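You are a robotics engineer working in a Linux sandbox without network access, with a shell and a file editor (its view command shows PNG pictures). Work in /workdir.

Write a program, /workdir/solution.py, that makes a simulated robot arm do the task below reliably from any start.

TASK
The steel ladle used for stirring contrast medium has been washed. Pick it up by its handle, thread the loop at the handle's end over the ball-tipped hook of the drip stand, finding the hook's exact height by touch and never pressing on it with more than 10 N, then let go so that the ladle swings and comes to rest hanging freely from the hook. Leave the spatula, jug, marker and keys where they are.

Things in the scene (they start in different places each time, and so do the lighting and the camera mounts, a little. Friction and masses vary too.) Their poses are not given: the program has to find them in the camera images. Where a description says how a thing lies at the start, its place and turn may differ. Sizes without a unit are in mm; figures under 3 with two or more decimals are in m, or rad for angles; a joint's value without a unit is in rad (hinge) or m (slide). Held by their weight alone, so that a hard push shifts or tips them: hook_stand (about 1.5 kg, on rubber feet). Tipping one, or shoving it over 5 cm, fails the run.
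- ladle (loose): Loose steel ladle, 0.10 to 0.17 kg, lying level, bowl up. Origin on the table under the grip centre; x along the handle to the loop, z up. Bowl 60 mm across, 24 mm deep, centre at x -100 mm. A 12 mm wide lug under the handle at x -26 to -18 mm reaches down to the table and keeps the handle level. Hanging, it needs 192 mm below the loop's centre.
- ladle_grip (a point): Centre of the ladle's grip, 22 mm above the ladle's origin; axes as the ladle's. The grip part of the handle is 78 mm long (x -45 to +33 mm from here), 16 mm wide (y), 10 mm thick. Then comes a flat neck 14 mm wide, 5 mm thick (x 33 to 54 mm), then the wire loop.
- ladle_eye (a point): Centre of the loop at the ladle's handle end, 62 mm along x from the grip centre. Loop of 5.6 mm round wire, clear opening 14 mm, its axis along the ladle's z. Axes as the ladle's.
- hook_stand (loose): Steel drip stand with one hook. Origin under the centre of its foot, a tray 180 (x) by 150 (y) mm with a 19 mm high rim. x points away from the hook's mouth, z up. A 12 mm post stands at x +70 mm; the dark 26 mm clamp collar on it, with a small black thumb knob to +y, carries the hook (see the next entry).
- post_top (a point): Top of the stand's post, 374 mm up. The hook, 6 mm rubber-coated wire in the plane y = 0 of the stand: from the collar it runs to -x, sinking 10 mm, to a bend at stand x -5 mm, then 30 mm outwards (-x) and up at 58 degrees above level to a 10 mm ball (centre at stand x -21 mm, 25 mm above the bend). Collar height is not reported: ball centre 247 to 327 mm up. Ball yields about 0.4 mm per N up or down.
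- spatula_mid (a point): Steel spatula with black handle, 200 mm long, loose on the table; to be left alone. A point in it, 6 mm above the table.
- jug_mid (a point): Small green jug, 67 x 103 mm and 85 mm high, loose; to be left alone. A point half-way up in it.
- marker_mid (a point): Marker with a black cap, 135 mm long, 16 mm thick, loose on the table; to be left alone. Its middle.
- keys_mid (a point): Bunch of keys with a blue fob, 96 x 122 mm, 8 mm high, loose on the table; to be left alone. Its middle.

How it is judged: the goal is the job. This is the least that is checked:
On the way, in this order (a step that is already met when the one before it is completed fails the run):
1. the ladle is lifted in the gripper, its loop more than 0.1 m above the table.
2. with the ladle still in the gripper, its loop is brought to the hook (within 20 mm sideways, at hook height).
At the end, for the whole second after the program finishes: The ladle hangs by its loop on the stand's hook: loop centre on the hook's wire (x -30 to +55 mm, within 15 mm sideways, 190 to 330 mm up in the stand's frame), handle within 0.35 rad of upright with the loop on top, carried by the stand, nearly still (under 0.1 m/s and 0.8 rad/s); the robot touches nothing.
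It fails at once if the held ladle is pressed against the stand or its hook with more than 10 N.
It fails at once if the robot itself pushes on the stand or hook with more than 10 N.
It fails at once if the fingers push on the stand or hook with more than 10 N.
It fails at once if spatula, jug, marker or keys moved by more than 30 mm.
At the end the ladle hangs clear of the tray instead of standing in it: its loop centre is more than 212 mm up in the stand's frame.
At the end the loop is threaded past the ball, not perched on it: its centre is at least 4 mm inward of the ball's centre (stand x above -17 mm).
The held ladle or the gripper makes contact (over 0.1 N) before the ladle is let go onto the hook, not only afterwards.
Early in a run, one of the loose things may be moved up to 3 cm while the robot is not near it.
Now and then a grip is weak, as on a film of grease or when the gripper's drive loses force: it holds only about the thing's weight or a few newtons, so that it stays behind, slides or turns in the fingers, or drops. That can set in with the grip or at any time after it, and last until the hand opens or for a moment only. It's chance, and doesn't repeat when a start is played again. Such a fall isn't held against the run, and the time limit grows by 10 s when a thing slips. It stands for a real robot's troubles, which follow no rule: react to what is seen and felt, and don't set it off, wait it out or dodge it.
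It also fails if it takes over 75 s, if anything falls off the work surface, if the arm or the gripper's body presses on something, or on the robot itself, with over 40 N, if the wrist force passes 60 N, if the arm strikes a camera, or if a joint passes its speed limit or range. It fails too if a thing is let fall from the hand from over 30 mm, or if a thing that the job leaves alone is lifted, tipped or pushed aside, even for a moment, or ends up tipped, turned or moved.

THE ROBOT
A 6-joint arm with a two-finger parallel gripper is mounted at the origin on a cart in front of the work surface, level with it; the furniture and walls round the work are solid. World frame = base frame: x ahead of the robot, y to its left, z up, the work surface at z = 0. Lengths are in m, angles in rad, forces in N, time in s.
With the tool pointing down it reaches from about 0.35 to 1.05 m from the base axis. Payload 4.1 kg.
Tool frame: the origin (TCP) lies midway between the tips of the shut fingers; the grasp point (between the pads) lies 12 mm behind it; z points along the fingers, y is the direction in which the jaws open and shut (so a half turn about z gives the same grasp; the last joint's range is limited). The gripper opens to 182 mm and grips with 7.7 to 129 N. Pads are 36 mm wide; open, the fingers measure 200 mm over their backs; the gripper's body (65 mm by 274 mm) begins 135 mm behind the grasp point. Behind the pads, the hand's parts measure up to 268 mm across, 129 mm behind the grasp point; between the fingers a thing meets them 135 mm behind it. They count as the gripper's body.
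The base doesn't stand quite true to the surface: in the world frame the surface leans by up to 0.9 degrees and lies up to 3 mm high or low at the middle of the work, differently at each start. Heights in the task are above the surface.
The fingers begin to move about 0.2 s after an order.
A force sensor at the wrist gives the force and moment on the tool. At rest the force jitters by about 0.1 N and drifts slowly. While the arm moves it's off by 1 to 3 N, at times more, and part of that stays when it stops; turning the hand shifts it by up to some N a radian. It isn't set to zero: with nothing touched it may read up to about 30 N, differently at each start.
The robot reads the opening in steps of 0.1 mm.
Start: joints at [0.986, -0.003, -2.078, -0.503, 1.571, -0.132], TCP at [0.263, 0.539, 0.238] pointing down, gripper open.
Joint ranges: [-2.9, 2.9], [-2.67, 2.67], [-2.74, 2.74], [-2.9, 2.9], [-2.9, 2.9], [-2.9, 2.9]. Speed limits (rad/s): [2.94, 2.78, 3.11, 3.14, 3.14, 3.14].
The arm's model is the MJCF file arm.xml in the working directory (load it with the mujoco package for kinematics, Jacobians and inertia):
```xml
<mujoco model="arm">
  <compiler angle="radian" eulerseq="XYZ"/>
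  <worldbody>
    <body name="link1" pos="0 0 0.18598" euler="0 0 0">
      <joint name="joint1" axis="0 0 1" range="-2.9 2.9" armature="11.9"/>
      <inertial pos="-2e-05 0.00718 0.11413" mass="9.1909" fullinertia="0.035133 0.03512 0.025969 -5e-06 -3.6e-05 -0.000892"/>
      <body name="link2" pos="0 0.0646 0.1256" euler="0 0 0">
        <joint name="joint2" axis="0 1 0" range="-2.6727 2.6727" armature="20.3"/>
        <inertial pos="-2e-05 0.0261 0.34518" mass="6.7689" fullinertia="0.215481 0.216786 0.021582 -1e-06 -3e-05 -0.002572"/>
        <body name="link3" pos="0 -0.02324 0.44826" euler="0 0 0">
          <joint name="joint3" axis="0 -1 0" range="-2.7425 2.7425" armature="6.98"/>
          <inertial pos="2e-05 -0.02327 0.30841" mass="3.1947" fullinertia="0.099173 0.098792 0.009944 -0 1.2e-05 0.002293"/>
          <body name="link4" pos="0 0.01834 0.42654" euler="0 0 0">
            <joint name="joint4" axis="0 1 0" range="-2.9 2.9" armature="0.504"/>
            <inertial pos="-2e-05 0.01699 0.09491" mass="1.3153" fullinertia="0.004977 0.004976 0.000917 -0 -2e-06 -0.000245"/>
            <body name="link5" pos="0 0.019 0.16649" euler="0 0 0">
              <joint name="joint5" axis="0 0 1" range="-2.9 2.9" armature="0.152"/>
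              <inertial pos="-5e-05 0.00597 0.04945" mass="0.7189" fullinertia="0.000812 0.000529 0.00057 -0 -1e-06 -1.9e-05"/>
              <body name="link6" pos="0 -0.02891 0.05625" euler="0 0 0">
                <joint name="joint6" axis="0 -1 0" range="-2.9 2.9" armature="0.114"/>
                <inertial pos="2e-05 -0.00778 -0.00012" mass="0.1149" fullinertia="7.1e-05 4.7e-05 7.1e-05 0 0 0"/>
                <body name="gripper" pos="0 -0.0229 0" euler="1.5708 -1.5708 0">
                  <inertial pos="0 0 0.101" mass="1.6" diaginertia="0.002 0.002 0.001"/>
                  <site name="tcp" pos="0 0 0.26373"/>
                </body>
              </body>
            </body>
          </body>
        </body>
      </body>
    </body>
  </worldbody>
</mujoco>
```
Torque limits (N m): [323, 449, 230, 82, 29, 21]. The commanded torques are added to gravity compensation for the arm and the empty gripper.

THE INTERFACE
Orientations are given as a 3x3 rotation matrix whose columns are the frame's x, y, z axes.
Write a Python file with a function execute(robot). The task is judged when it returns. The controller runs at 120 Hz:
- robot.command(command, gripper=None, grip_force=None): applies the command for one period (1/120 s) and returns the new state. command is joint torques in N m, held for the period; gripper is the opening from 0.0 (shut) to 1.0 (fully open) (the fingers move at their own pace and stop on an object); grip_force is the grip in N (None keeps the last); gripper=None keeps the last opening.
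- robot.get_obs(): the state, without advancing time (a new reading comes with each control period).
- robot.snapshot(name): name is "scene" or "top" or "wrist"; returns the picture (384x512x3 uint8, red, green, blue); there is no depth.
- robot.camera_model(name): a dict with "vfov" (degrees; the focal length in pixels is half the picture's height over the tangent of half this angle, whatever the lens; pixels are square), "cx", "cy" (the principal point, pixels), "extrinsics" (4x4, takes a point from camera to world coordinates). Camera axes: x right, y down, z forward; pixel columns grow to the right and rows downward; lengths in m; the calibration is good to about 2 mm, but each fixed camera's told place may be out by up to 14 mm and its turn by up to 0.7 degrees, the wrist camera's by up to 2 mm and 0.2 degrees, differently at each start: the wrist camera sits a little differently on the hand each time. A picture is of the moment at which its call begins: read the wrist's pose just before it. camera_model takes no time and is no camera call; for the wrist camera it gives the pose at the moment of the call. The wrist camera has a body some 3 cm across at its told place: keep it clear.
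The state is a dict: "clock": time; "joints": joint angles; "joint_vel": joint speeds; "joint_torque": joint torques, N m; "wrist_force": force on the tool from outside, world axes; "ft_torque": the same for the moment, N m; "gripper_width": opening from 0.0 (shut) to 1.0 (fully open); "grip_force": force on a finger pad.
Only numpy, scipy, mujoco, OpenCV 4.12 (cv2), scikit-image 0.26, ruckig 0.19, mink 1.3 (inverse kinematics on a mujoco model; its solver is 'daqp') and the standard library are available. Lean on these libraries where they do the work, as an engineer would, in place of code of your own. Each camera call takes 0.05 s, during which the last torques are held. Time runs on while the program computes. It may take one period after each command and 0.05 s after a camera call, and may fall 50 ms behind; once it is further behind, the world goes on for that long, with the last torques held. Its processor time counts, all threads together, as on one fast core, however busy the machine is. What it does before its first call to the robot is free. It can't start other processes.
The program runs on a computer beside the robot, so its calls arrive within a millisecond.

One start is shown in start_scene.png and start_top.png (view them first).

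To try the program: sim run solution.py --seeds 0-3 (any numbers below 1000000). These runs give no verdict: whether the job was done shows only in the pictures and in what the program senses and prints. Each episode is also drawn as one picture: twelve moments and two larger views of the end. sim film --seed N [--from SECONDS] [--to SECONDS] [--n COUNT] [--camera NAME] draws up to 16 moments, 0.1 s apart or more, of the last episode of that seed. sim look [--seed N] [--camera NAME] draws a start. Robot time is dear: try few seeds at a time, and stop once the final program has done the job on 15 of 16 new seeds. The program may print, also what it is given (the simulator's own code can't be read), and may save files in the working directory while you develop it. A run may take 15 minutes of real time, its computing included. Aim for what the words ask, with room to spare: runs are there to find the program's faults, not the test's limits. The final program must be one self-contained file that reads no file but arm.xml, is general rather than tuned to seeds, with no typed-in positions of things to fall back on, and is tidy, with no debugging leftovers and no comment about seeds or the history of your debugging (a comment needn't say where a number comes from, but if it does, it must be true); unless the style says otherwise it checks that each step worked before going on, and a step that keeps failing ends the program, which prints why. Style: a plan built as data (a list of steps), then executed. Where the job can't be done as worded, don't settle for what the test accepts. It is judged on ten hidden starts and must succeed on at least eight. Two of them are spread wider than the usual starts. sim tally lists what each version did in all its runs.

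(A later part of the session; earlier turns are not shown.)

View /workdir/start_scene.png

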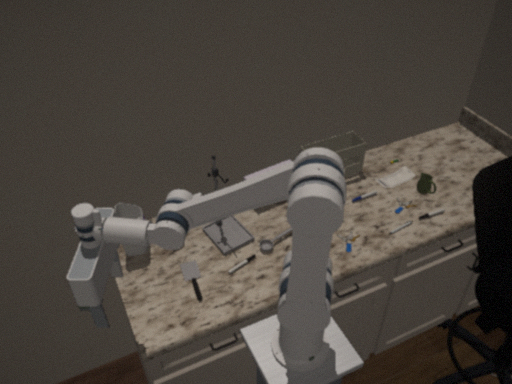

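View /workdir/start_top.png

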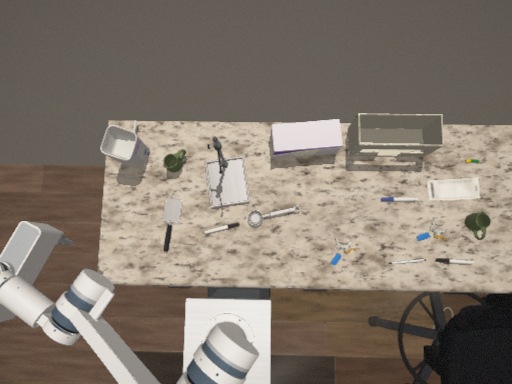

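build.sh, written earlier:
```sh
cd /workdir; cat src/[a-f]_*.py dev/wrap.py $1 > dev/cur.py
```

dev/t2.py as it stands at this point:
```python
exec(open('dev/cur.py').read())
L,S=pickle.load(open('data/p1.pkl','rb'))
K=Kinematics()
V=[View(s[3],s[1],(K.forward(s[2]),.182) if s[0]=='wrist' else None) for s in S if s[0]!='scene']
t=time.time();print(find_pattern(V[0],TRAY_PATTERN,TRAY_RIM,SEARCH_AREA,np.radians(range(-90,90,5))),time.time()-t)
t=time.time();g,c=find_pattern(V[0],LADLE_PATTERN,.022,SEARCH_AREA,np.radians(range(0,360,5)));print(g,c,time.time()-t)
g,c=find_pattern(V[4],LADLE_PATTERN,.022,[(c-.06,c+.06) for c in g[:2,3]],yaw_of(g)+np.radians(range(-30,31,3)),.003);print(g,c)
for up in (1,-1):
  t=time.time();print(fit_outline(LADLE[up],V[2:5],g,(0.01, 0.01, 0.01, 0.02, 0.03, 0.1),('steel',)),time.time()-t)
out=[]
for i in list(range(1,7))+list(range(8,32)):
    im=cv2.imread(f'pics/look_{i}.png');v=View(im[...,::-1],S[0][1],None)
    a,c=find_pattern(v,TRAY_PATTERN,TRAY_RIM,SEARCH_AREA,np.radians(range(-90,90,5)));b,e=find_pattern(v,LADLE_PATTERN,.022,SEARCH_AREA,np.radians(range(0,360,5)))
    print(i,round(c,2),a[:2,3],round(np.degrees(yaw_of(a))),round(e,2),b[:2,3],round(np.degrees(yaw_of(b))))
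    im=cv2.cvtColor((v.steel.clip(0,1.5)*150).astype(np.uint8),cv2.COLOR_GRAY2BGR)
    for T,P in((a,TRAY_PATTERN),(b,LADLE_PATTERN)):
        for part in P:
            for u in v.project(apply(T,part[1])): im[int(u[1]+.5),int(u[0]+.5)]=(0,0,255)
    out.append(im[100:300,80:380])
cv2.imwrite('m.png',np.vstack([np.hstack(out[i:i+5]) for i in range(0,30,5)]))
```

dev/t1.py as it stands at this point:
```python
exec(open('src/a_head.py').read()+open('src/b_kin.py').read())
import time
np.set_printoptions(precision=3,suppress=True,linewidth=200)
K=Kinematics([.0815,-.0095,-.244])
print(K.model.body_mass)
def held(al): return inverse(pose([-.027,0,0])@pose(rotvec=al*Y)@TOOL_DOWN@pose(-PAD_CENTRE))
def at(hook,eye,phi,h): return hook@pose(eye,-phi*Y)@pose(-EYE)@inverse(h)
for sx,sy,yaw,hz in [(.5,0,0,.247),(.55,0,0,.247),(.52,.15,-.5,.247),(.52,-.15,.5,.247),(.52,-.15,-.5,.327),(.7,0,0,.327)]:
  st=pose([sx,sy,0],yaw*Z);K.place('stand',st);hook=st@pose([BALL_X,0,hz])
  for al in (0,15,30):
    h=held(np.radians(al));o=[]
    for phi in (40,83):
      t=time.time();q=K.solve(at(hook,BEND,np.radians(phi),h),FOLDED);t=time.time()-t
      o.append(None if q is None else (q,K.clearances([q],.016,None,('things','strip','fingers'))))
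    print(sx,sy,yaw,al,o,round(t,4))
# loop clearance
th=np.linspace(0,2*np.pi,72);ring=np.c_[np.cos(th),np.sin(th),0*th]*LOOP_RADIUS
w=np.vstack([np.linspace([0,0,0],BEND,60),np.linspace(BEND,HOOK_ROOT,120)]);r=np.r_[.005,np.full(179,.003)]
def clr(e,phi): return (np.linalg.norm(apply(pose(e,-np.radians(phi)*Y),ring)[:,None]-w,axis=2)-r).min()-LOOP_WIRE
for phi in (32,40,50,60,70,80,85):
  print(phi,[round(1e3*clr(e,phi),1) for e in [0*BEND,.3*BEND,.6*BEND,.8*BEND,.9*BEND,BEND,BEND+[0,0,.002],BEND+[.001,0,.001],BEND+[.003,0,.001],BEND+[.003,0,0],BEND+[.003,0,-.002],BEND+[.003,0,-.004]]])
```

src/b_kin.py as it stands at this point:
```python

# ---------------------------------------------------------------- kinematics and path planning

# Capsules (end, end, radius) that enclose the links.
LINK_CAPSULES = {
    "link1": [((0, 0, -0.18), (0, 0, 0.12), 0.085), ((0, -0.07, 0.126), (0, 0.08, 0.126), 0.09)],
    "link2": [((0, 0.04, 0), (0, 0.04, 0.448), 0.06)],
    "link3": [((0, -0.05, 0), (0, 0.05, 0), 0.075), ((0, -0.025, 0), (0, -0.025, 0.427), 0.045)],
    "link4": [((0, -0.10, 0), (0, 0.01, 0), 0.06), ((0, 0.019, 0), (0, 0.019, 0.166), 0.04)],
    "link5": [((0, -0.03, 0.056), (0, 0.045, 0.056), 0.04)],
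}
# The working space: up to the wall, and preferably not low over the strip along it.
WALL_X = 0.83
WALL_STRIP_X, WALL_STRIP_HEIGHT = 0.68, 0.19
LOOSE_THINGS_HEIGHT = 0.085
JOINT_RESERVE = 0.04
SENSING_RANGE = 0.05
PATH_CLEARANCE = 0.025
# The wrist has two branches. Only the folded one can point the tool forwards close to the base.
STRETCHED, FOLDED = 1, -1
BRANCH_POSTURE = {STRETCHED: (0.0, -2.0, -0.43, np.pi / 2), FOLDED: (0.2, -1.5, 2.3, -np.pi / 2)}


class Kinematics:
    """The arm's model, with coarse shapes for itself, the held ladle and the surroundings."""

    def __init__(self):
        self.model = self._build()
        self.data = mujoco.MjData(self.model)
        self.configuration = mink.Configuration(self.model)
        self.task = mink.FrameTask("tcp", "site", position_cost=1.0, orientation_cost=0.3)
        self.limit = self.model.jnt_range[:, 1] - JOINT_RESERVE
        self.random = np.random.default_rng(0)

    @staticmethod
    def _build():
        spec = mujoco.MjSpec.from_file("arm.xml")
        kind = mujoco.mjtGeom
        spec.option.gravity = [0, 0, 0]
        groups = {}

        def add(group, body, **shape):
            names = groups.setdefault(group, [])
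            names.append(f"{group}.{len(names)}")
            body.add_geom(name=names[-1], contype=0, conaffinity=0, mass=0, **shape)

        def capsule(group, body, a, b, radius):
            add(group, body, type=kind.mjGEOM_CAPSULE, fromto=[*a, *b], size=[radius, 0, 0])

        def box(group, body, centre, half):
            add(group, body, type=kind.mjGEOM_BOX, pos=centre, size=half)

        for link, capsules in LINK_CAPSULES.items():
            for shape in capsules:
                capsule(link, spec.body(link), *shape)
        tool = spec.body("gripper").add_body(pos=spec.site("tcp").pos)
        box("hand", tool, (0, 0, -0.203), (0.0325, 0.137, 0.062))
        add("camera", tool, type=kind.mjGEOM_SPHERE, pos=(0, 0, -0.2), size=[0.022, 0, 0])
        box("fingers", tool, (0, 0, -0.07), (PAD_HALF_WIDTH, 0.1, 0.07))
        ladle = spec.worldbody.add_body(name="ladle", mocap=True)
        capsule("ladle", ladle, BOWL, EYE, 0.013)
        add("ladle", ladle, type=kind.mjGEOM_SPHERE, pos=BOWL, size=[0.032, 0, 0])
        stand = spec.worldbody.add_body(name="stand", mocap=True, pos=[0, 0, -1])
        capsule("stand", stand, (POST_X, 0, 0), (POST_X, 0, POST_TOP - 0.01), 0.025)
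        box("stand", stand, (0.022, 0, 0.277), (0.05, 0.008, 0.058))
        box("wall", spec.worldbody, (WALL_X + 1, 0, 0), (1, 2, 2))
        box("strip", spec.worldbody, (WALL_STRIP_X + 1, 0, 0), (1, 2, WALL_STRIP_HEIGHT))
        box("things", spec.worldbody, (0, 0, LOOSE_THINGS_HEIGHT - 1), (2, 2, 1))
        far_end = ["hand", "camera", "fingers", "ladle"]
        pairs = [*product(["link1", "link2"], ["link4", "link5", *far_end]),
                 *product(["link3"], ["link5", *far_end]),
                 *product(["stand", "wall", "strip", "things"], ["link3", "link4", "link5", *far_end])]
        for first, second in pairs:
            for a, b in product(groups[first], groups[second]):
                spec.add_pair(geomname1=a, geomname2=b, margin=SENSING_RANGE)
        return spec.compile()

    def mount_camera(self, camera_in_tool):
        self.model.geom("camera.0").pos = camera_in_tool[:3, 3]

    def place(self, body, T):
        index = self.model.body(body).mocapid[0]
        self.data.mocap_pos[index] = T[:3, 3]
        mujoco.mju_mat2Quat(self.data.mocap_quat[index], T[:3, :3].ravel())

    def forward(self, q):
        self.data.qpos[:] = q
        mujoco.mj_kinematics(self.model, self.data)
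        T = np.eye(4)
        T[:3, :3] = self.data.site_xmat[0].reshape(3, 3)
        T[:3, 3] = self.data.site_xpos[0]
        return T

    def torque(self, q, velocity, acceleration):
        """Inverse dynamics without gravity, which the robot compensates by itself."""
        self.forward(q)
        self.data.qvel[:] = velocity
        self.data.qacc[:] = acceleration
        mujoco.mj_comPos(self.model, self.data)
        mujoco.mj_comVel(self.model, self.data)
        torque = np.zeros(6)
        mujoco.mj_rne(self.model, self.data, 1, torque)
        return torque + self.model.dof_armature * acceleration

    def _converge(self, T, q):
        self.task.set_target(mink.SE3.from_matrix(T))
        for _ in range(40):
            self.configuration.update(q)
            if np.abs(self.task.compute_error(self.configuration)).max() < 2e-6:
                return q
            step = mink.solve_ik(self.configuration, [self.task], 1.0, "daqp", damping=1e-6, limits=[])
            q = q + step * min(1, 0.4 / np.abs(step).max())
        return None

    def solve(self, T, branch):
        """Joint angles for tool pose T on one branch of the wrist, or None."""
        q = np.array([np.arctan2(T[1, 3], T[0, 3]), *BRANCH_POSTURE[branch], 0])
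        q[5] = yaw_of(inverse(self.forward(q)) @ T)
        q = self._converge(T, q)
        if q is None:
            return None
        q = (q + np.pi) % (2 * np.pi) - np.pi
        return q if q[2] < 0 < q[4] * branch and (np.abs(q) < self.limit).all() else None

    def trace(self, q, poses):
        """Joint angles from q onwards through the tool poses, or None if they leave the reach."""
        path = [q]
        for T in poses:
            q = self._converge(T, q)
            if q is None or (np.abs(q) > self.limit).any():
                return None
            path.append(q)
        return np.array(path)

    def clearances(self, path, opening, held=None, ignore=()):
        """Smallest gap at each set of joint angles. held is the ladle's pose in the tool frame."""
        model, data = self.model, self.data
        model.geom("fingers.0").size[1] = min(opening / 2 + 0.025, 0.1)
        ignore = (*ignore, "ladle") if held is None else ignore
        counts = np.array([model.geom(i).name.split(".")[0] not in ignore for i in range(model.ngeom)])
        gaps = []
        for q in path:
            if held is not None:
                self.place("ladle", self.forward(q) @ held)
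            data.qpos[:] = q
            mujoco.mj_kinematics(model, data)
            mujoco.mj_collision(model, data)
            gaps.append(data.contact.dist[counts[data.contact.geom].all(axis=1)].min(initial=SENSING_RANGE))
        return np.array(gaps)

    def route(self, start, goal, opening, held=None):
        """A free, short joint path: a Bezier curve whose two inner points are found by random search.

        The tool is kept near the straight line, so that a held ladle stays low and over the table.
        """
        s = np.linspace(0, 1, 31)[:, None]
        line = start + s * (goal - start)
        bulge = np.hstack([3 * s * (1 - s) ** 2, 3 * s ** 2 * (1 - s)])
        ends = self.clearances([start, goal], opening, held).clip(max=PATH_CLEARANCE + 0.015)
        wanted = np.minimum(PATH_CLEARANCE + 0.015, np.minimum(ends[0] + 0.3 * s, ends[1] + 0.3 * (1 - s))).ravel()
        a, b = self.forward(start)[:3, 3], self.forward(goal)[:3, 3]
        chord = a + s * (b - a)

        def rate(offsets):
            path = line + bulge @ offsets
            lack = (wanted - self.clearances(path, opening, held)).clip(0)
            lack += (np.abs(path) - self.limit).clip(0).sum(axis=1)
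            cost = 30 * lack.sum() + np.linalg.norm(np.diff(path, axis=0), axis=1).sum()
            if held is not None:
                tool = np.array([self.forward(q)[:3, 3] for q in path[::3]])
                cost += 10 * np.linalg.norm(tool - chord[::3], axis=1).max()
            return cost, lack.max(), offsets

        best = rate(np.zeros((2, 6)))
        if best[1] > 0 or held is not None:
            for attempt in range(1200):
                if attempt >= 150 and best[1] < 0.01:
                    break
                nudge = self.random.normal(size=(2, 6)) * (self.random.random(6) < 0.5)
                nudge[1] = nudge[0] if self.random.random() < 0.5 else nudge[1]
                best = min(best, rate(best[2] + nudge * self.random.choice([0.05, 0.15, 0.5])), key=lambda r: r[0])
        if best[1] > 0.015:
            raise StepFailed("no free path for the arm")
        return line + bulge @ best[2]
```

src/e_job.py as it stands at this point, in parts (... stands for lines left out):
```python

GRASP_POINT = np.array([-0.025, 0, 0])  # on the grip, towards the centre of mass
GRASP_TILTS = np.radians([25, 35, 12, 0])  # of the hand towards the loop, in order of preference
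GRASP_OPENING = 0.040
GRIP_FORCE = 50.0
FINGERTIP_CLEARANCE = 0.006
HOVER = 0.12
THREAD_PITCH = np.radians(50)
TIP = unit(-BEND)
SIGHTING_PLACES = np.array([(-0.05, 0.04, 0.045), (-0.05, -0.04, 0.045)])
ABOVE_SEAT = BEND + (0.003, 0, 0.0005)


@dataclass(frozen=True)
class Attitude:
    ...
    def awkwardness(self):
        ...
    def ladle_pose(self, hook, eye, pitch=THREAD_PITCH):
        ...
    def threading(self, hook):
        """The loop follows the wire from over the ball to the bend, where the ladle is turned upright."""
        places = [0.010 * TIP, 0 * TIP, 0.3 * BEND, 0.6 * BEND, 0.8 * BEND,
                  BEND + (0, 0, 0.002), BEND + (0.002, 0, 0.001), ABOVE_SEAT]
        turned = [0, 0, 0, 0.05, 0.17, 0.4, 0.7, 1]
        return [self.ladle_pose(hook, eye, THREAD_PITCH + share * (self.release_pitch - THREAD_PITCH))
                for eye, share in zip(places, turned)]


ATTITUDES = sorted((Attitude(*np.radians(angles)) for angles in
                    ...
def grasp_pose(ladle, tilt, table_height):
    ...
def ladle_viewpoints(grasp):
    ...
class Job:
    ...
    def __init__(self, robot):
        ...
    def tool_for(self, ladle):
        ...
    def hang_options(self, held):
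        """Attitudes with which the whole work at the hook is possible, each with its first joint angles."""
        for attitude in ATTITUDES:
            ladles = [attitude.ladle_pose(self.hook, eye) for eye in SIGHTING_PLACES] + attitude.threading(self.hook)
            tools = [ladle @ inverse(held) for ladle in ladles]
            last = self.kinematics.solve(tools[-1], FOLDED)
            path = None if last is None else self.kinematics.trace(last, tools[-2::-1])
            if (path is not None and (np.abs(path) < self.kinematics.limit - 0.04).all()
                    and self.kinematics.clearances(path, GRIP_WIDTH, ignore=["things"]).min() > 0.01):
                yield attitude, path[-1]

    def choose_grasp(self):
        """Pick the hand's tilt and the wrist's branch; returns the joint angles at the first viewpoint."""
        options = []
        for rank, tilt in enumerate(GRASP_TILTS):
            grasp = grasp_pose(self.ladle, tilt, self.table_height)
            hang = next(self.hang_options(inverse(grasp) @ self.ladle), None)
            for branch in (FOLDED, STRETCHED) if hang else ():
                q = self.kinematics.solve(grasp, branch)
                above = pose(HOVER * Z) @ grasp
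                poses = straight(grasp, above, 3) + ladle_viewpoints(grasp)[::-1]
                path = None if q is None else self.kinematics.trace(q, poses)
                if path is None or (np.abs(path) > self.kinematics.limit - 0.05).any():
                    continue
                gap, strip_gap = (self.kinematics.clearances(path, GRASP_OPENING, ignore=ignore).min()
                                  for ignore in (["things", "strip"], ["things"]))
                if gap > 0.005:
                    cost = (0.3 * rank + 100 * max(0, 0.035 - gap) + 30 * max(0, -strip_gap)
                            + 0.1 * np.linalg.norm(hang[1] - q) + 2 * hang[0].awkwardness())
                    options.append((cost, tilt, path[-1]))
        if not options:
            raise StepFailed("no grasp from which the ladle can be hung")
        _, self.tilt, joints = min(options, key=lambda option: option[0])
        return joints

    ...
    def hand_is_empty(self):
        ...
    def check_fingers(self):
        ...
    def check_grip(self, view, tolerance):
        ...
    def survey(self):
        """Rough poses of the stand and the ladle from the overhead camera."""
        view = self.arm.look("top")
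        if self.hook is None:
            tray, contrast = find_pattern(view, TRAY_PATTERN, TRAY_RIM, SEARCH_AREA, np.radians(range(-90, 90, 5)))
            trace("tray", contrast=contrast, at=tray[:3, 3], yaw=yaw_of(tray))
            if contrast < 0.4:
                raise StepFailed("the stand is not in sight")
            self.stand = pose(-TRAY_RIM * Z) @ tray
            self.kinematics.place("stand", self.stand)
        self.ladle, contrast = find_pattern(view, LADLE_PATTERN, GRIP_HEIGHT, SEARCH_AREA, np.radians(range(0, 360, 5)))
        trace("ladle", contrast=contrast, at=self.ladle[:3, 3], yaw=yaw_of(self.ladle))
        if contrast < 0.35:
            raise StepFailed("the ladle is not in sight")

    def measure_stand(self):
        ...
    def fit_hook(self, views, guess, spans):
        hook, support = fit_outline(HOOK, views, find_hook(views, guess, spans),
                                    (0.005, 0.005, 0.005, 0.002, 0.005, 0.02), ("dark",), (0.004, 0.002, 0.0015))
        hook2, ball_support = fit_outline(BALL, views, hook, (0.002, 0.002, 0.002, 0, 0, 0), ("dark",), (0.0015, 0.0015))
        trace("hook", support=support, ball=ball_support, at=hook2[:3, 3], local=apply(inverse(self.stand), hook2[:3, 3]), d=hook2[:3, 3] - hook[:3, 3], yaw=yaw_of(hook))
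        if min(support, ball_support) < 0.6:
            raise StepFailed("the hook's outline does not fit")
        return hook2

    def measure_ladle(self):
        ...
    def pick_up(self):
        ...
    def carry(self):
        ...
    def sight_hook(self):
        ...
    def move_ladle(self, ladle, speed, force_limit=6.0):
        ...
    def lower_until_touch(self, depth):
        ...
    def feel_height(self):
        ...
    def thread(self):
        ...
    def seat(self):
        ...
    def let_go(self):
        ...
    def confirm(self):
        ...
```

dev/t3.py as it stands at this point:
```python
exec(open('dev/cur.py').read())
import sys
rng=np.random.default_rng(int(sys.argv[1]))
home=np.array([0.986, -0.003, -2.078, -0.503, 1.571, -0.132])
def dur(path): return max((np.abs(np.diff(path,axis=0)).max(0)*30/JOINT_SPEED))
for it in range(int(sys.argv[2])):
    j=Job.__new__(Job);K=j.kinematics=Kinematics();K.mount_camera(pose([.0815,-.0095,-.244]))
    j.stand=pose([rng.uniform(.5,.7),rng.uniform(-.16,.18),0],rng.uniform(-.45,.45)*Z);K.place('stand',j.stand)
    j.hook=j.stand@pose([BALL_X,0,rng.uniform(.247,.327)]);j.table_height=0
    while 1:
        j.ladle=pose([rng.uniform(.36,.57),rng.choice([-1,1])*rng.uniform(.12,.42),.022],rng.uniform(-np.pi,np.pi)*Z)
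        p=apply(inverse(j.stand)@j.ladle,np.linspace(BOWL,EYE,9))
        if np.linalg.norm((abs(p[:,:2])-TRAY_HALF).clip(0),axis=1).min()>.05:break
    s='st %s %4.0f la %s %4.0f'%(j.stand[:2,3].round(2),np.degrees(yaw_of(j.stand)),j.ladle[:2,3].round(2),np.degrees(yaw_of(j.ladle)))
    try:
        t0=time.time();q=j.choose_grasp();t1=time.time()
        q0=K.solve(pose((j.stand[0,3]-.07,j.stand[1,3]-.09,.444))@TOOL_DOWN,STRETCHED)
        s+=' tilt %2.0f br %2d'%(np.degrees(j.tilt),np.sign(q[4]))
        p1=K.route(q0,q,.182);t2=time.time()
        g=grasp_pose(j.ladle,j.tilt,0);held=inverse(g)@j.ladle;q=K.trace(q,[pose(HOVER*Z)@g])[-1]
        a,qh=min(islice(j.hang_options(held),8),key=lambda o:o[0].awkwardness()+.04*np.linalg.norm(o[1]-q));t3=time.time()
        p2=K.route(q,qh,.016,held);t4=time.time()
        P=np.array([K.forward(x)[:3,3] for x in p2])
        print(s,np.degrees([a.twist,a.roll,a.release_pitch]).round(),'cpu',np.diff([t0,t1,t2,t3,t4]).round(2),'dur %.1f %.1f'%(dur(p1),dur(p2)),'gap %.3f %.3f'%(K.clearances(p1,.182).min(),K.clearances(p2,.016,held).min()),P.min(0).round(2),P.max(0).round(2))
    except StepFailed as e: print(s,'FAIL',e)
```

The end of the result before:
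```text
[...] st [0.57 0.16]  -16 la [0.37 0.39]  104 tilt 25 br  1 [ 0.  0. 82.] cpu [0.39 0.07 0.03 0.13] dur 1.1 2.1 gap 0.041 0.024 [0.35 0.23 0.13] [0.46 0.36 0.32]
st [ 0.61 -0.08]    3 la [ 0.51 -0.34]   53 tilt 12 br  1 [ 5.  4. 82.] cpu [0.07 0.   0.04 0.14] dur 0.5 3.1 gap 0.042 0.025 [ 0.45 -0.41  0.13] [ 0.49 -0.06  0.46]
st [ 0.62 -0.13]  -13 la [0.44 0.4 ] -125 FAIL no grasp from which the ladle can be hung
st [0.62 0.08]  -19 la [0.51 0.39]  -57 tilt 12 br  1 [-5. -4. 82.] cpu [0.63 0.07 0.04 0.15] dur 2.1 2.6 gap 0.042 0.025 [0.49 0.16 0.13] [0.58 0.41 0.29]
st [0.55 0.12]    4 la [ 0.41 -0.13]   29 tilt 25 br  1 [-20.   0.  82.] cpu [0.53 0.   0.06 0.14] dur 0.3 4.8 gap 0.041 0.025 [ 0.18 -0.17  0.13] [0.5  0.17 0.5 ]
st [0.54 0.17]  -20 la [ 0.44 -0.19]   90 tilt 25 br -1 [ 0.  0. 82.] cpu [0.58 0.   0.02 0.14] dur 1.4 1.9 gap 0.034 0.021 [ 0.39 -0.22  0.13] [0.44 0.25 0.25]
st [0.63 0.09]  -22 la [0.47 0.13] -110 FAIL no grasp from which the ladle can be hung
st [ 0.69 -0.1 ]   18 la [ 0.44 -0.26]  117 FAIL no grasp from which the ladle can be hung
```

```bash
cd /workdir; cat > dev/t4.py <<'E'
exec(open('dev/cur.py').read())
K=Kinematics();K.mount_camera(pose([.0815,-.0095,-.244]))
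def worst(q):
    K.clearances([q],.016,ignore=['things']);c=K.data.contact
    r=[(round(float(d),3),K.model.geom(g[0]).name,K.model.geom(g[1]).name) for d,g in zip(c.dist,c.geom) if not any(K.model.geom(x).name[:5] in('ladle','thing') for x in g)]
    return min(r) if r else None
for sx,sy,yw in [(.53,0,0),(.6,0,0),(.68,0,0),(.6,.08,0),(.6,-.1,-.2),(.67,.11,-.2)]:
 for hz in (.247,.327):
  st=pose([sx,sy,0],yw*Z);K.place('stand',st);hook=st@pose([BALL_X,0,hz])
  for tl in (25,):
   l=pose([0,0,.022]);held=inverse(grasp_pose(l,np.radians(tl),0))@l
   for tw in (-15,15):
    a=Attitude(np.radians(tw),0,np.radians(82));print(sx,sy,yw,hz,tl,tw)
    for L in [a.ladle_pose(hook,e) for e in SIGHTING_PLACES]+a.threading(hook)[3::4]:
      K.limit[5]=4;q=K.solve(L@inverse(held),FOLDED);print('    ',q if q is None else (q.round(2),worst(q)))
E
python dev/t4.py
```

```text
0.53 0 0 0.247 25 -15
     (array([ 0.03,  0.2 , -1.75,  2.34, -1.45, -2.87]), None)
     (array([-0.26,  0.16, -1.78,  2.33, -1.57, -3.14]), None)
     (array([-0.09,  0.34, -1.71,  2.2 , -1.49, -2.99]), (0.04, 'fingers.0', 'stand.1'))
     (array([-0.03,  0.13, -2.12,  1.48, -1.38, -3.02]), (0.039, 'stand.0', 'fingers.0'))
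0.53 0 0 0.247 25 15
     (array([-0.31,  0.19, -1.79,  2.36, -1.8 ,  2.61]), None)
     (array([-0.58,  0.24, -1.76,  2.41, -1.89,  2.35]), (0.042, 'link3.1', 'link5.0'))
     (array([-0.38,  0.37, -1.71,  2.25, -1.84,  2.55]), (0.04, 'fingers.0', 'stand.1'))
     (array([-0.54,  0.22, -2.08,  1.59, -2.22,  2.63]), (0.039, 'stand.0', 'fingers.0'))
0.53 0 0 0.327 25 -15
     (array([ 0.03,  0.15, -1.61,  2.53, -1.45, -2.87]), (0.029, 'link3.1', 'link5.0'))
     (array([-0.26,  0.11, -1.65,  2.51, -1.57, -3.14]), (0.028, 'link3.1', 'link5.0'))
     (array([-0.09,  0.27, -1.6 ,  2.38, -1.49, -2.99]), (0.016, 'fingers.0', 'stand.1'))
     (array([-0.03,  0.02, -2.02,  1.69, -1.38, -3.02]), (-0.023, 'fingers.0', 'stand.1'))
0.53 0 0 0.327 25 15
     (array([-0.31,  0.13, -1.66,  2.55, -1.8 ,  2.61]), (0.017, 'link3.1', 'link5.0'))
     (array([-0.58,  0.18, -1.64,  2.59, -1.89,  2.35]), (0.008, 'link3.1', 'link5.0'))
     (array([-0.38,  0.3 , -1.61,  2.43, -1.84,  2.55]), (0.016, 'fingers.0', 'stand.1'))
     (array([-0.54,  0.11, -1.99,  1.8 , -2.22,  2.63]), (-0.023, 'fingers.0', 'stand.1'))
0.6 0 0 0.247 25 -15
     (array([ 0.03,  0.35, -1.56,  2.39, -1.45, -2.88]), None)
     (array([-0.2 ,  0.32, -1.59,  2.37, -1.55, -3.09]), None)
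     (array([-0.07,  0.48, -1.5 ,  2.27, -1.49, -2.97]), (0.04, 'fingers.0', 'stand.1'))
     (array([-0.03,  0.27, -1.95,  1.51, -1.37, -3.01]), (0.039, 'stand.0', 'fingers.0'))
0.6 0 0 0.247 25 15
     (array([-0.25,  0.33, -1.59,  2.4 , -1.78,  2.67]), (0.044, 'link3.1', 'link5.0'))
     (array([-0.47,  0.37, -1.56,  2.44, -1.86,  2.46]), (0.037, 'link3.1', 'link5.0'))
     (array([-0.32,  0.51, -1.5 ,  2.31, -1.82,  2.61]), (0.04, 'fingers.0', 'stand.1'))
     (array([-0.43,  0.33, -1.91,  1.61, -2.14,  2.72]), (0.039, 'stand.0', 'fingers.0'))
0.6 0 0 0.327 25 -15
     (array([ 0.03,  0.3 , -1.42,  2.56, -1.45, -2.88]), (0.023, 'link3.1', 'link5.0'))
     (array([-0.2 ,  0.27, -1.46,  2.55, -1.55, -3.09]), (0.023, 'link3.1', 'link5.0'))
     (array([-0.07,  0.43, -1.39,  2.44, -1.49, -2.97]), (0.016, 'fingers.0', 'stand.1'))
     (array([-0.03,  0.17, -1.85,  1.71, -1.37, -3.01]), (-0.023, 'fingers.0', 'stand.1'))
0.6 0 0 0.327 25 15
     (array([-0.25,  0.29, -1.46,  2.58, -1.78,  2.67]), (0.012, 'link3.1', 'link5.0'))
     (array([-0.47,  0.32, -1.44,  2.62, -1.86,  2.46]), (0.004, 'link3.1', 'link5.0'))
     (array([-0.32,  0.44, -1.4 ,  2.48, -1.82,  2.61]), (0.016, 'fingers.0', 'stand.1'))
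     (array([-0.43,  0.23, -1.82,  1.79, -2.14,  2.72]), (-0.023, 'fingers.0', 'stand.1'))
0.68 0 0 0.247 25 -15
     (array([ 0.02,  0.52, -1.31,  2.46, -1.45, -2.88]), (0.04, 'link3.1', 'link5.0'))
     (array([-0.17,  0.49, -1.34,  2.44, -1.53, -3.05]), (0.041, 'link3.1', 'link5.0'))
     (array([-0.06,  0.66, -1.23,  2.37, -1.48, -2.96]), (0.036, 'strip.0', 'fingers.0'))
     (array([-0.02,  0.42, -1.73,  1.58, -1.37, -3.01]), (-0.012, 'strip.0', 'fingers.0'))
0.68 0 0 0.247 25 15
     (array([-0.2 ,  0.51, -1.34,  2.47, -1.76,  2.71]), (0.032, 'link3.1', 'link5.0'))
     (array([-0.38,  0.54, -1.31,  2.51, -1.83,  2.54]), (0.024, 'link3.1', 'link5.0'))
     (array([-0.27,  0.67, -1.22,  2.41, -1.8 ,  2.66]), (0.036, 'strip.0', 'fingers.0'))
     (array([-0.35,  0.46, -1.7 ,  1.65, -2.07,  2.78]), (-0.012, 'strip.0', 'fingers.0'))
0.68 0 0 0.327 25 -15
     (array([ 0.02,  0.49, -1.17,  2.64, -1.45, -2.88]), (0.011, 'link3.1', 'link5.0'))
     (array([-0.17,  0.46, -1.2 ,  2.62, -1.53, -3.05]), (0.011, 'link3.1', 'link5.0'))
     (array([-0.06,  0.61, -1.11,  2.54, -1.48, -2.96]), (0.016, 'fingers.0', 'stand.1'))
     (array([-0.02,  0.34, -1.64,  1.76, -1.37, -3.01]), (-0.023, 'fingers.0', 'stand.1'))
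0.68 0 0 0.327 25 15
     (array([-0.2 ,  0.47, -1.2 ,  2.64, -1.76,  2.71]), (0.001, 'link3.1', 'link5.0'))
     (array([-0.38,  0.5 , -1.17,  2.68, -1.83,  2.54]), (-0.006, 'link3.1', 'link5.0'))
     (array([-0.27,  0.63, -1.11,  2.57, -1.8 ,  2.66]), (0.014, 'link3.1', 'link5.0'))
     (array([-0.35,  0.38, -1.61,  1.83, -2.07,  2.78]), (-0.023, 'fingers.0', 'stand.1'))
0.6 0.08 0 0.247 25 -15
     (array([ 0.24,  0.42, -1.48,  2.43, -1.36, -2.68]), (0.048, 'link3.1', 'link5.0'))
     (array([ 0.03,  0.35, -1.56,  2.39, -1.45, -2.88]), None)
     (array([ 0.12,  0.53, -1.45,  2.3 , -1.4 , -2.79]), (0.04, 'fingers.0', 'stand.1'))
     (array([ 0.2 ,  0.34, -1.87,  1.57, -1.19, -2.88]), (0.039, 'stand.0', 'fingers.0'))
0.6 0.08 0 0.247 25 15
     (array([-0.02,  0.34, -1.57,  2.38, -1.69,  2.89]), (0.049, 'link3.1', 'link5.0'))
     (array([-0.25,  0.33, -1.59,  2.4 , -1.78,  2.67]), (0.044, 'link3.1', 'link5.0'))
     (array([-0.12,  0.49, -1.51,  2.28, -1.74,  2.8 ]), (0.04, 'fingers.0', 'stand.1'))
     (array([-0.2 ,  0.28, -1.95,  1.54, -1.96,  2.87]), (0.039, 'stand.0', 'fingers.0'))
0.6 0.08 0 0.327 25 -15
     (array([ 0.24,  0.37, -1.34,  2.61, -1.36, -2.68]), (0.019, 'link3.1', 'link5.0'))
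     (array([ 0.03,  0.3 , -1.42,  2.56, -1.45, -2.88]), (0.023, 'link3.1', 'link5.0'))
     (array([ 0.12,  0.47, -1.34,  2.47, -1.4 , -2.79]), (0.016, 'fingers.0', 'stand.1'))
     (array([ 0.2 ,  0.24, -1.78,  1.75, -1.19, -2.88]), (-0.023, 'fingers.0', 'stand.1'))
0.6 0.08 0 0.327 25 15
     (array([-0.02,  0.29, -1.44,  2.56, -1.69,  2.89]), (0.017, 'link3.1', 'link5.0'))
     (array([-0.25,  0.29, -1.46,  2.58, -1.78,  2.67]), (0.012, 'link3.1', 'link5.0'))
     (array([-0.12,  0.43, -1.4 ,  2.45, -1.74,  2.8 ]), (0.016, 'fingers.0', 'stand.1'))
     (array([-0.2 ,  0.18, -1.86,  1.74, -1.96,  2.87]), (-0.023, 'fingers.0', 'stand.1'))
0.6 -0.1 -0.2 0.247 25 -15
     (array([-0.12,  0.38, -1.52,  2.4 , -1.43, -2.83]), None)
     (array([-0.34,  0.34, -1.57,  2.38, -1.52, -3.03]), None)
     (array([-0.22,  0.51, -1.47,  2.28, -1.46, -2.92]), (0.04, 'fingers.0', 'stand.1'))
     (array([-0.17,  0.3 , -1.91,  1.53, -1.32, -2.98]), (0.039, 'stand.0', 'fingers.0'))
0.6 -0.1 -0.2 0.247 25 15
     (array([-0.39,  0.35, -1.57,  2.4 , -1.75,  2.73]), (0.045, 'link3.1', 'link5.0'))
     (array([-0.6 ,  0.38, -1.55,  2.43, -1.83,  2.52]), (0.038, 'link3.1', 'link5.0'))
     (array([-0.46,  0.51, -1.48,  2.31, -1.8 ,  2.67]), (0.04, 'fingers.0', 'stand.1'))
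     (array([-0.57,  0.32, -1.91,  1.59, -2.09,  2.76]), (0.039, 'stand.0', 'fingers.0'))
0.6 -0.1 -0.2 0.327 25 -15
     (array([-0.12,  0.33, -1.39,  2.58, -1.43, -2.83]), (0.021, 'link3.1', 'link5.0'))
     (array([-0.34,  0.29, -1.43,  2.56, -1.52, -3.03]), (0.022, 'link3.1', 'link5.0'))
     (array([-0.22,  0.45, -1.36,  2.45, -1.46, -2.92]), (0.016, 'fingers.0', 'stand.1'))
     (array([-0.17,  0.2 , -1.82,  1.72, -1.32, -2.98]), (-0.023, 'fingers.0', 'stand.1'))
0.6 -0.1 -0.2 0.327 25 15
     (array([-0.39,  0.3 , -1.44,  2.58, -1.75,  2.73]), (0.013, 'link3.1', 'link5.0'))
     (array([-0.6 ,  0.33, -1.42,  2.61, -1.83,  2.52]), (0.006, 'link3.1', 'link5.0'))
     (array([-0.46,  0.45, -1.38,  2.47, -1.8 ,  2.67]), (0.016, 'fingers.0', 'stand.1'))
     (array([-0.57,  0.22, -1.82,  1.78, -2.09,  2.76]), (-0.023, 'fingers.0', 'stand.1'))
0.67 0.11 -0.2 0.247 25 -15
     (array([ 0.35,  0.71, -1.05,  2.64, -1.26, -2.38]), (0.018, 'link3.1', 'link5.0'))
     (array([ 0.2 ,  0.58, -1.24,  2.54, -1.31, -2.52]), (0.032, 'link3.1', 'link5.0'))
     (array([ 0.24,  0.78, -1.05,  2.51, -1.28, -2.5 ]), (0.037, 'strip.0', 'fingers.0'))
     (array([ 0.33,  0.62, -1.47,  1.8 , -0.93, -2.64]), (-0.007, 'strip.0', 'fingers.0'))
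0.67 0.11 -0.2 0.247 25 15
     (array([ 0.17,  0.54, -1.27,  2.47, -1.53, -3.04]), (0.037, 'link3.1', 'link5.0'))
     (array([-0.01,  0.46, -1.39,  2.43, -1.6 ,  3.07]), (0.042, 'link3.1', 'link5.0'))
     (array([ 0.05,  0.64, -1.26,  2.35, -1.58,  3.13]), (0.04, 'fingers.0', 'stand.1'))
     (array([ 0.04,  0.39, -1.77,  1.56, -1.59,  3.13]), (0.005, 'strip.0', 'fingers.0'))
0.67 0.11 -0.2 0.327 25 -15
     (array([ 0.35,  0.69, -0.9 ,  2.81, -1.26, -2.38]), (-0.003, 'link3.1', 'link5.0'))
     (array([ 0.2 ,  0.55, -1.1 ,  2.71, -1.31, -2.52]), (0.007, 'link3.1', 'link5.0'))
     (array([ 0.24,  0.74, -0.93,  2.67, -1.28, -2.5 ]), (0.013, 'link3.1', 'link5.0'))
     (array([ 0.33,  0.54, -1.39,  1.96, -0.93, -2.64]), (-0.023, 'fingers.0', 'stand.1'))
0.67 0.11 -0.2 0.327 25 15
     (array([ 0.17,  0.51, -1.13,  2.64, -1.53, -3.04]), (0.008, 'link3.1', 'link5.0'))
     (array([-0.01,  0.42, -1.25,  2.6 , -1.6 ,  3.07]), (0.012, 'link3.1', 'link5.0'))
     (array([ 0.05,  0.59, -1.14,  2.52, -1.58,  3.13]), (0.016, 'fingers.0', 'stand.1'))
     (array([ 0.04,  0.3 , -1.68,  1.73, -1.59,  3.13]), (-0.023, 'fingers.0', 'stand.1'))
```

```bash
cd /workdir; python - <<'E'
def sub(p,*pairs):
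    s=open(p).read()
    for a,b in pairs:
        assert a in s,a
        s=s.replace(a,b)
    open(p,'w').write(s)
open('/workdir/dev/ed.py','w').write('''def sub(p,*pairs):
    p='/workdir/src/'+p
    s=open(p).read()
    for a,b in pairs:
        assert a in s,a
        s=s.replace(a,b)
    open(p,'w').write(s)
''')
sub('src/b_kin.py',
('''        box("stand", stand, (0.022, 0, 0.277), (0.05, 0.008, 0.058))
''','''        hook = spec.worldbody.add_body(name="hook", mocap=True, pos=[0, 0, -1])
        capsule("stand", hook, (0.005, 0, -0.012), HOOK_ROOT, 0.02)
'''),
('''        chord = a + s * (b - a)
''','''        chord = a + s * (b - a)
        low, high = np.minimum(a, b) - 0.04, np.maximum(a, b) + 0.04
'''),
('''                cost += 10 * np.linalg.norm(tool - chord[::3], axis=1).max()
''','''                cost += 4 * np.linalg.norm(tool - chord[::3], axis=1).max()
                cost += 15 * np.abs(tool - tool.clip(low, high)).max(axis=0).sum()
'''),
('if attempt >= 150 and','if attempt >= (100 if held is None else 400) and'))
sub('src/e_job.py',('np.radians(50)','np.radians(57)'),('[0, 0, 0, 0.05, 0.17, 0.4, 0.7, 1]','[0, 0, 0, 0, 0.05, 0.25, 0.6, 1]'),
('''self.kinematics.clearances(path, GRIP_WIDTH, ignore=["things"]).min() > 0.01)''','''self.kinematics.clearances(path, GRIP_WIDTH, ignore=["things", "strip"]).min() > 0.005)'''),
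('''self.kinematics.clearances(path, GRASP_OPENING, ignore=ignore).min()
''','''min(self.kinematics.clearances(path[:4], GRASP_OPENING, ignore=ignore).min(),
                                      self.kinematics.clearances(path[3:], FULL_OPENING, ignore=ignore).min())
'''),
('+ 0.1 * np.linalg.norm(hang[1] - q) + 2','+ 0.2 * np.linalg.norm(hang[1] - q) + 2'),
('100 * max(0, 0.035 - gap) + 30 * max(0, -strip_gap)','100 * max(0, 0.03 - gap) + 30 * max(0, -strip_gap)'),
('''        return hook2''','''        self.kinematics.place("hook", hook2)
        return hook2'''),
('''            self.kinematics.place("stand", self.stand)
''','''            self.kinematics.place("stand", self.stand)
            self.kinematics.place("hook", self.stand @ pose((BALL_X, 0, BALL_HEIGHTS[1])))
'''))
E
sed -i "s/j.table_height=0/j.table_height=0;K.place('hook',j.hook)/" dev/t3.py; sh dev/build.sh; OMP_NUM_THREADS=1 python dev/t3.py 0 50
```

```text
st [ 0.63 -0.07]  -24 la [0.53 0.3 ]   83 tilt 25 br  1 [-10.   0.  82.] cpu [0.12 0.05 0.05 0.36] dur 2.0 1.8 gap 0.013 0.025 [0.5  0.01 0.13] [0.56 0.29 0.27]
st [0.61 0.16]   16 la [ 0.4  -0.28]  -72 tilt 25 br  1 [10.  0. 82.] cpu [0.15 0.   0.05 0.37] dur 0.6 3.3 gap 0.041 0.025 [ 0.35 -0.25  0.13] [0.53 0.16 0.37]
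st [ 0.58 -0.15]  -19 la [0.5 0.3]  -42 tilt 25 br  1 [15.  4. 82.] cpu [0.29 0.05 0.08 0.37] dur 2.4 2.8 gap 0.041 0.025 [ 0.41 -0.14  0.13] [0.49 0.33 0.32]
st [0.7  0.17]   10 la [0.5  0.16]   80 tilt  0 br  1 [-15. -12.  75.] cpu [0.32 0.05 0.23 0.4 ] dur 1.5 1.9 gap 0.015 0.025 [0.46 0.14 0.13] [0.61 0.24 0.28]
st [ 0.61 -0.05]   -1 la [ 0.56 -0.23]   26 tilt 12 br  1 [10.  4. 82.] cpu [0.09 0.05 0.05 0.36] dur 0.4 2.1 gap 0.042 0.025 [ 0.38 -0.32  0.13] [ 0.53 -0.02  0.37]
st [0.56 0.04]   -8 la [ 0.55 -0.31] -150 tilt 25 br  1 FAIL no free path for the arm
st [0.67 0.11]  -13 la [ 0.37 -0.22] -126 FAIL no grasp from which the ladle can be hung
st [0.59 0.11]  -14 la [ 0.42 -0.32] -108 tilt 25 br  1 [-5.  0. 82.] cpu [0.08 0.   0.03 0.58] dur 0.6 2.1 gap 0.041 0.025 [ 0.4  -0.29  0.13] [0.49 0.18 0.34]
st [ 0.69 -0.04]  -20 la [ 0.55 -0.41]   -0 tilt 25 br  1 [-10.   0.  82.] cpu [0.17 0.   0.05 0.39] dur 0.4 2.6 gap 0.041 0.025 [ 0.44 -0.43  0.13] [0.6  0.05 0.35]
st [0.59 0.05]   26 la [ 0.46 -0.35]   -1 tilt 25 br  1 [ 0.  0. 82.] cpu [0.06 0.   0.03 0.36] dur 0.4 2.0 gap 0.041 0.025 [ 0.38 -0.39  0.13] [0.48 0.04 0.33]
st [0.61 0.11]   -4 la [0.55 0.41] -175 tilt 35 br -1 [-10.  -4.  82.] cpu [0.17 0.05 0.05 0.35] dur 2.2 2.2 gap 0.041 -0.006 [0.49 0.17 0.14] [0.59 0.41 0.27]
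st [0.67 0.17]   24 la [ 0.56 -0.37]   -7 tilt 25 br  1 [ 5.  0. 82.] cpu [0.1  0.   0.04 0.36] dur 0.4 2.5 gap 0.041 0.025 [ 0.47 -0.36  0.13] [0.61 0.16 0.33]
st [0.55 0.11]   22 la [0.37 0.3 ] -170 tilt 25 br -1 [ 0.  0. 82.] cpu [0.05 0.05 0.03 0.35] dur 3.0 1.3 gap 0.041 0.025 [0.4  0.11 0.13] [0.43 0.31 0.23]
st [ 0.64 -0.15]   13 la [0.56 0.14]  123 tilt 12 br  1 [ 0.  0. 82.] cpu [0.14 0.05 0.02 0.35] dur 1.5 2.4 gap -0.013 0.025 [ 0.49 -0.16  0.13] [0.57 0.12 0.33]
st [ 0.51 -0.04]   -4 la [0.48 0.19]  140 tilt 25 br -1 [ 5.  0. 82.] cpu [0.13 0.05 0.04 0.36] dur 2.6 0.9 gap 0.031 0.025 [0.4  0.   0.13] [0.5  0.17 0.29]
st [ 0.55 -0.12]  -11 la [ 0.48 -0.36]   22 tilt 25 br  1 [ 5.  4. 82.] cpu [0.1  0.   0.04 0.35] dur 0.4 2.7 gap 0.041 0.025 [ 0.25 -0.47  0.13] [ 0.45 -0.07  0.33]
st [ 0.56 -0.02]   16 la [0.56 0.29]   34 tilt 12 br  1 [ 0.  0. 82.] cpu [0.03 0.05 0.02 0.35] dur 2.5 3.1 gap 0.040 0.025 [ 0.44 -0.01  0.13] [0.55 0.27 0.32]
st [ 0.67 -0.11]   -5 la [ 0.37 -0.37]  -30 tilt 25 br  1 [ 5.  4. 82.] cpu [0.18 0.   0.04 0.35] dur 0.3 2.3 gap 0.041 0.025 [ 0.28 -0.39  0.13] [ 0.56 -0.07  0.33]
st [ 0.67 -0.16]   -7 la [0.5  0.33]  160 tilt 35 br -1 [ 5.  0. 82.] cpu [0.11 0.05 0.05 0.34] dur 1.8 2.0 gap 0.041 0.022 [ 0.5  -0.11  0.14] [0.59 0.32 0.22]
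st [0.53 0.13]  -23 la [ 0.45 -0.27]  172 tilt 25 br -1 [ 0.  0. 82.] cpu [0.03 0.05 0.02 0.35] dur 2.1 1.3 gap 0.041 0.025 [ 0.4  -0.27  0.13] [0.49 0.21 0.24]
st [ 0.66 -0.05]  -12 la [ 0.55 -0.22]  178 tilt 25 br -1 [-20.   0.  82.] cpu [0.25 0.05 0.08 0.34] dur 2.8 1.0 gap 0.041 0.003 [ 0.52 -0.22  0.13] [0.58 0.02 0.31]
st [ 0.56 -0.1 ]   20 la [0.5  0.41]  153 tilt 25 br  1 [-5.  0. 82.] cpu [0.08 0.05 0.04 0.33] dur 1.6 3.1 gap 0.041 0.025 [ 0.41 -0.09  0.13] [0.53 0.4  0.3 ]
st [0.65 0.13]  -13 la [ 0.5  -0.17]  -38 tilt 25 br  1 [-5.  0. 82.] cpu [0.07 0.   0.03 0.34] dur 0.3 2.0 gap 0.041 0.025 [ 0.39 -0.19  0.13] [0.56 0.2  0.33]
st [0.68 0.03]    4 la [0.47 0.28] -148 tilt 25 br -1 [10.  4. 82.] cpu [0.14 0.05 0.05 0.33] dur 2.9 1.7 gap 0.041 0.025 [0.5  0.05 0.13] [0.57 0.29 0.23]
st [0.7  0.03]  -25 la [0.57 0.22] -112 tilt 12 br  1 [-5. -4. 82.] cpu [0.34 0.05 0.04 0.33] dur 2.3 2.4 gap 0.037 0.025 [0.54 0.12 0.13] [0.62 0.27 0.28]
st [ 0.63 -0.09]    4 la [0.56 0.14]   -0 tilt 25 br  1 [ 0.  0. 82.] cpu [0.07 0.05 0.03 0.34] dur 1.3 2.6 gap 0.041 0.025 [ 0.48 -0.06  0.13] [0.54 0.14 0.31]
st [ 0.65 -0.1 ]   -6 la [ 0.51 -0.24]  134 tilt 35 br -1 [10.  0. 82.] cpu [0.13 0.05 0.04 0.34] dur 3.1 1.2 gap 0.011 0.025 [ 0.53 -0.26  0.14] [ 0.55 -0.06  0.23]
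st [0.59 0.15]   14 la [ 0.39 -0.14] -155 tilt 25 br -1 [10.  4. 82.] cpu [0.14 0.05 0.05 0.35] dur 2.2 1.9 gap 0.040 0.025 [ 0.41 -0.13  0.13] [0.48 0.15 0.28]
st [0.67 0.06]   -0 la [ 0.5  -0.33]  -14 tilt 25 br  1 [15.  4. 82.] cpu [0.19 0.   0.07 0.34] dur 0.3 3.0 gap 0.041 0.025 [ 0.37 -0.37  0.13] [0.59 0.08 0.29]
st [0.6  0.11]  -21 la [ 0.4  -0.36]   -4 tilt 25 br  1 [ 0.  0. 82.] cpu [0.04 0.   0.02 0.34] dur 0.4 3.1 gap 0.041 0.025 [ 0.3  -0.38  0.13] [0.53 0.19 0.29]
st [ 0.7 -0.1]   24 la [0.46 0.3 ]   56 tilt 25 br  1 [-15.   0.  82.] cpu [0.37 0.04 0.17 0.33] dur 1.3 2.2 gap 0.041 0.024 [ 0.41 -0.1   0.13] [0.61 0.28 0.29]
st [ 0.68 -0.14]   17 la [0.43 0.42]  101 tilt 25 br  1 [-5.  0. 82.] cpu [0.22 0.05 0.04 0.32] dur 1.3 2.1 gap 0.041 0.025 [ 0.39 -0.13  0.13] [0.59 0.39 0.29]
st [ 0.6  -0.02]   19 la [ 0.51 -0.36]  -64 tilt 35 br  1 [ 0.  0. 82.] cpu [0.03 0.   0.02 0.33] dur 0.5 2.6 gap 0.041 0.025 [ 0.34 -0.36  0.14] [ 0.52 -0.02  0.36]
st [ 0.66 -0.08]   -7 la [0.47 0.15]  -33 tilt 25 br  1 FAIL no free path for the arm
st [0.5  0.09]   18 la [ 0.51 -0.41]  124 tilt 25 br -1 [ 0.  0. 82.] cpu [0.31 0.05 0.03 0.35] dur 1.5 1.4 gap 0.029 0.025 [ 0.38 -0.44  0.13] [0.52 0.1  0.22]
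st [0.58 0.17]   24 la [0.52 0.39]   -9 tilt 12 br  1 [ 5.  4. 82.] cpu [0.08 0.05 0.04 0.35] dur 1.3 2.3 gap 0.042 0.025 [0.43 0.14 0.13] [0.51 0.4  0.37]
st [0.67 0.08]  -11 la [0.48 0.24] -153 tilt 25 br -1 [-10.   0.  82.] cpu [0.19 0.05 0.04 0.33] dur 1.8 1.7 gap 0.041 0.025 [0.51 0.15 0.13] [0.57 0.25 0.27]
st [ 0.6  -0.01]   -4 la [ 0.39 -0.4 ]   66 tilt 35 br -1 [15.  0. 82.] cpu [0.15 0.05 0.06 0.33] dur 1.3 1.3 gap 0.031 0.021 [ 0.37 -0.43  0.14] [0.49 0.02 0.26]
st [0.66 0.14]    4 la [0.51 0.37]   12 tilt 25 br  1 [-15.  -4.  82.] cpu [0.22 0.05 0.08 0.34] dur 0.4 3.1 gap 0.041 0.025 [0.47 0.19 0.13] [0.59 0.36 0.31]
st [0.66 0.18]   -8 la [0.44 0.35]  -22 tilt 25 br  1 [-5.  0. 82.] cpu [0.07 0.   0.03 0.33] dur 0.3 2.9 gap 0.041 0.025 [0.41 0.24 0.13] [0.59 0.36 0.28]
st [ 0.62 -0.12]   12 la [0.4  0.29]   -6 tilt 25 br  1 [ 0.  0. 82.] cpu [0.03 0.05 0.02 1.04] dur 0.5 3.0 gap 0.041 0.022 [ 0.33 -0.1   0.13] [0.52 0.29 0.32]
st [ 0.68 -0.13]   10 la [0.4  0.32]  -49 tilt 25 br  1 [ 0.  0. 82.] cpu [0.09 0.   0.02 0.33] dur 0.7 2.5 gap 0.041 0.025 [ 0.34 -0.11  0.13] [0.57 0.39 0.41]
st [0.57 0.16]  -16 la [0.37 0.39]  104 tilt 25 br  1 [ 0.  0. 82.] cpu [0.04 0.05 0.02 0.33] dur 1.1 2.1 gap 0.041 0.025 [0.35 0.23 0.13] [0.5  0.36 0.29]
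st [ 0.61 -0.08]    3 la [ 0.51 -0.34]   53 tilt 12 br  1 [ 5.  4. 82.] cpu [0.06 0.   0.04 0.34] dur 0.5 3.0 gap 0.042 0.025 [ 0.45 -0.36  0.13] [ 0.51 -0.06  0.45]
st [ 0.62 -0.13]  -13 la [0.44 0.4 ] -125 tilt 25 br -1 [10.  4. 82.] cpu [0.15 0.05 0.05 0.34] dur 3.0 1.5 gap 0.041 0.025 [ 0.46 -0.08  0.13] [0.52 0.42 0.26]
st [0.62 0.08]  -19 la [0.51 0.39]  -57 tilt 12 br  1 [-5. -4. 82.] cpu [0.07 0.05 0.04 0.34] dur 0.8 2.7 gap 0.042 0.025 [0.48 0.16 0.13] [0.57 0.44 0.27]
st [0.55 0.12]    4 la [ 0.41 -0.13]   29 tilt 25 br  1 [-20.   0.  82.] cpu [0.19 0.   0.05 0.36] dur 0.3 2.2 gap 0.041 0.025 [ 0.32 -0.18  0.13] [0.43 0.17 0.3 ]
st [0.54 0.17]  -20 la [ 0.44 -0.19]   90 tilt 25 br -1 [ 0.  0. 82.] cpu [0.03 0.   0.02 0.36] dur 1.4 2.0 gap 0.034 0.025 [ 0.41 -0.22  0.13] [0.48 0.25 0.25]
st [0.63 0.09]  -22 la [0.47 0.13] -110 tilt 35 br -1 [ 0.  0. 82.] cpu [0.04 0.05 0.02 0.34] dur 2.7 1.6 gap 0.039 0.014 [0.48 0.16 0.14] [0.57 0.23 0.29]
st [ 0.69 -0.1 ]   18 la [ 0.44 -0.26]  117 tilt 25 br -1 [-10.   0.  82.] cpu [0.38 0.   0.11 0.33] dur 1.5 1.0 gap 0.041 0.025 [ 0.45 -0.29  0.13] [ 0.57 -0.09  0.28]
```

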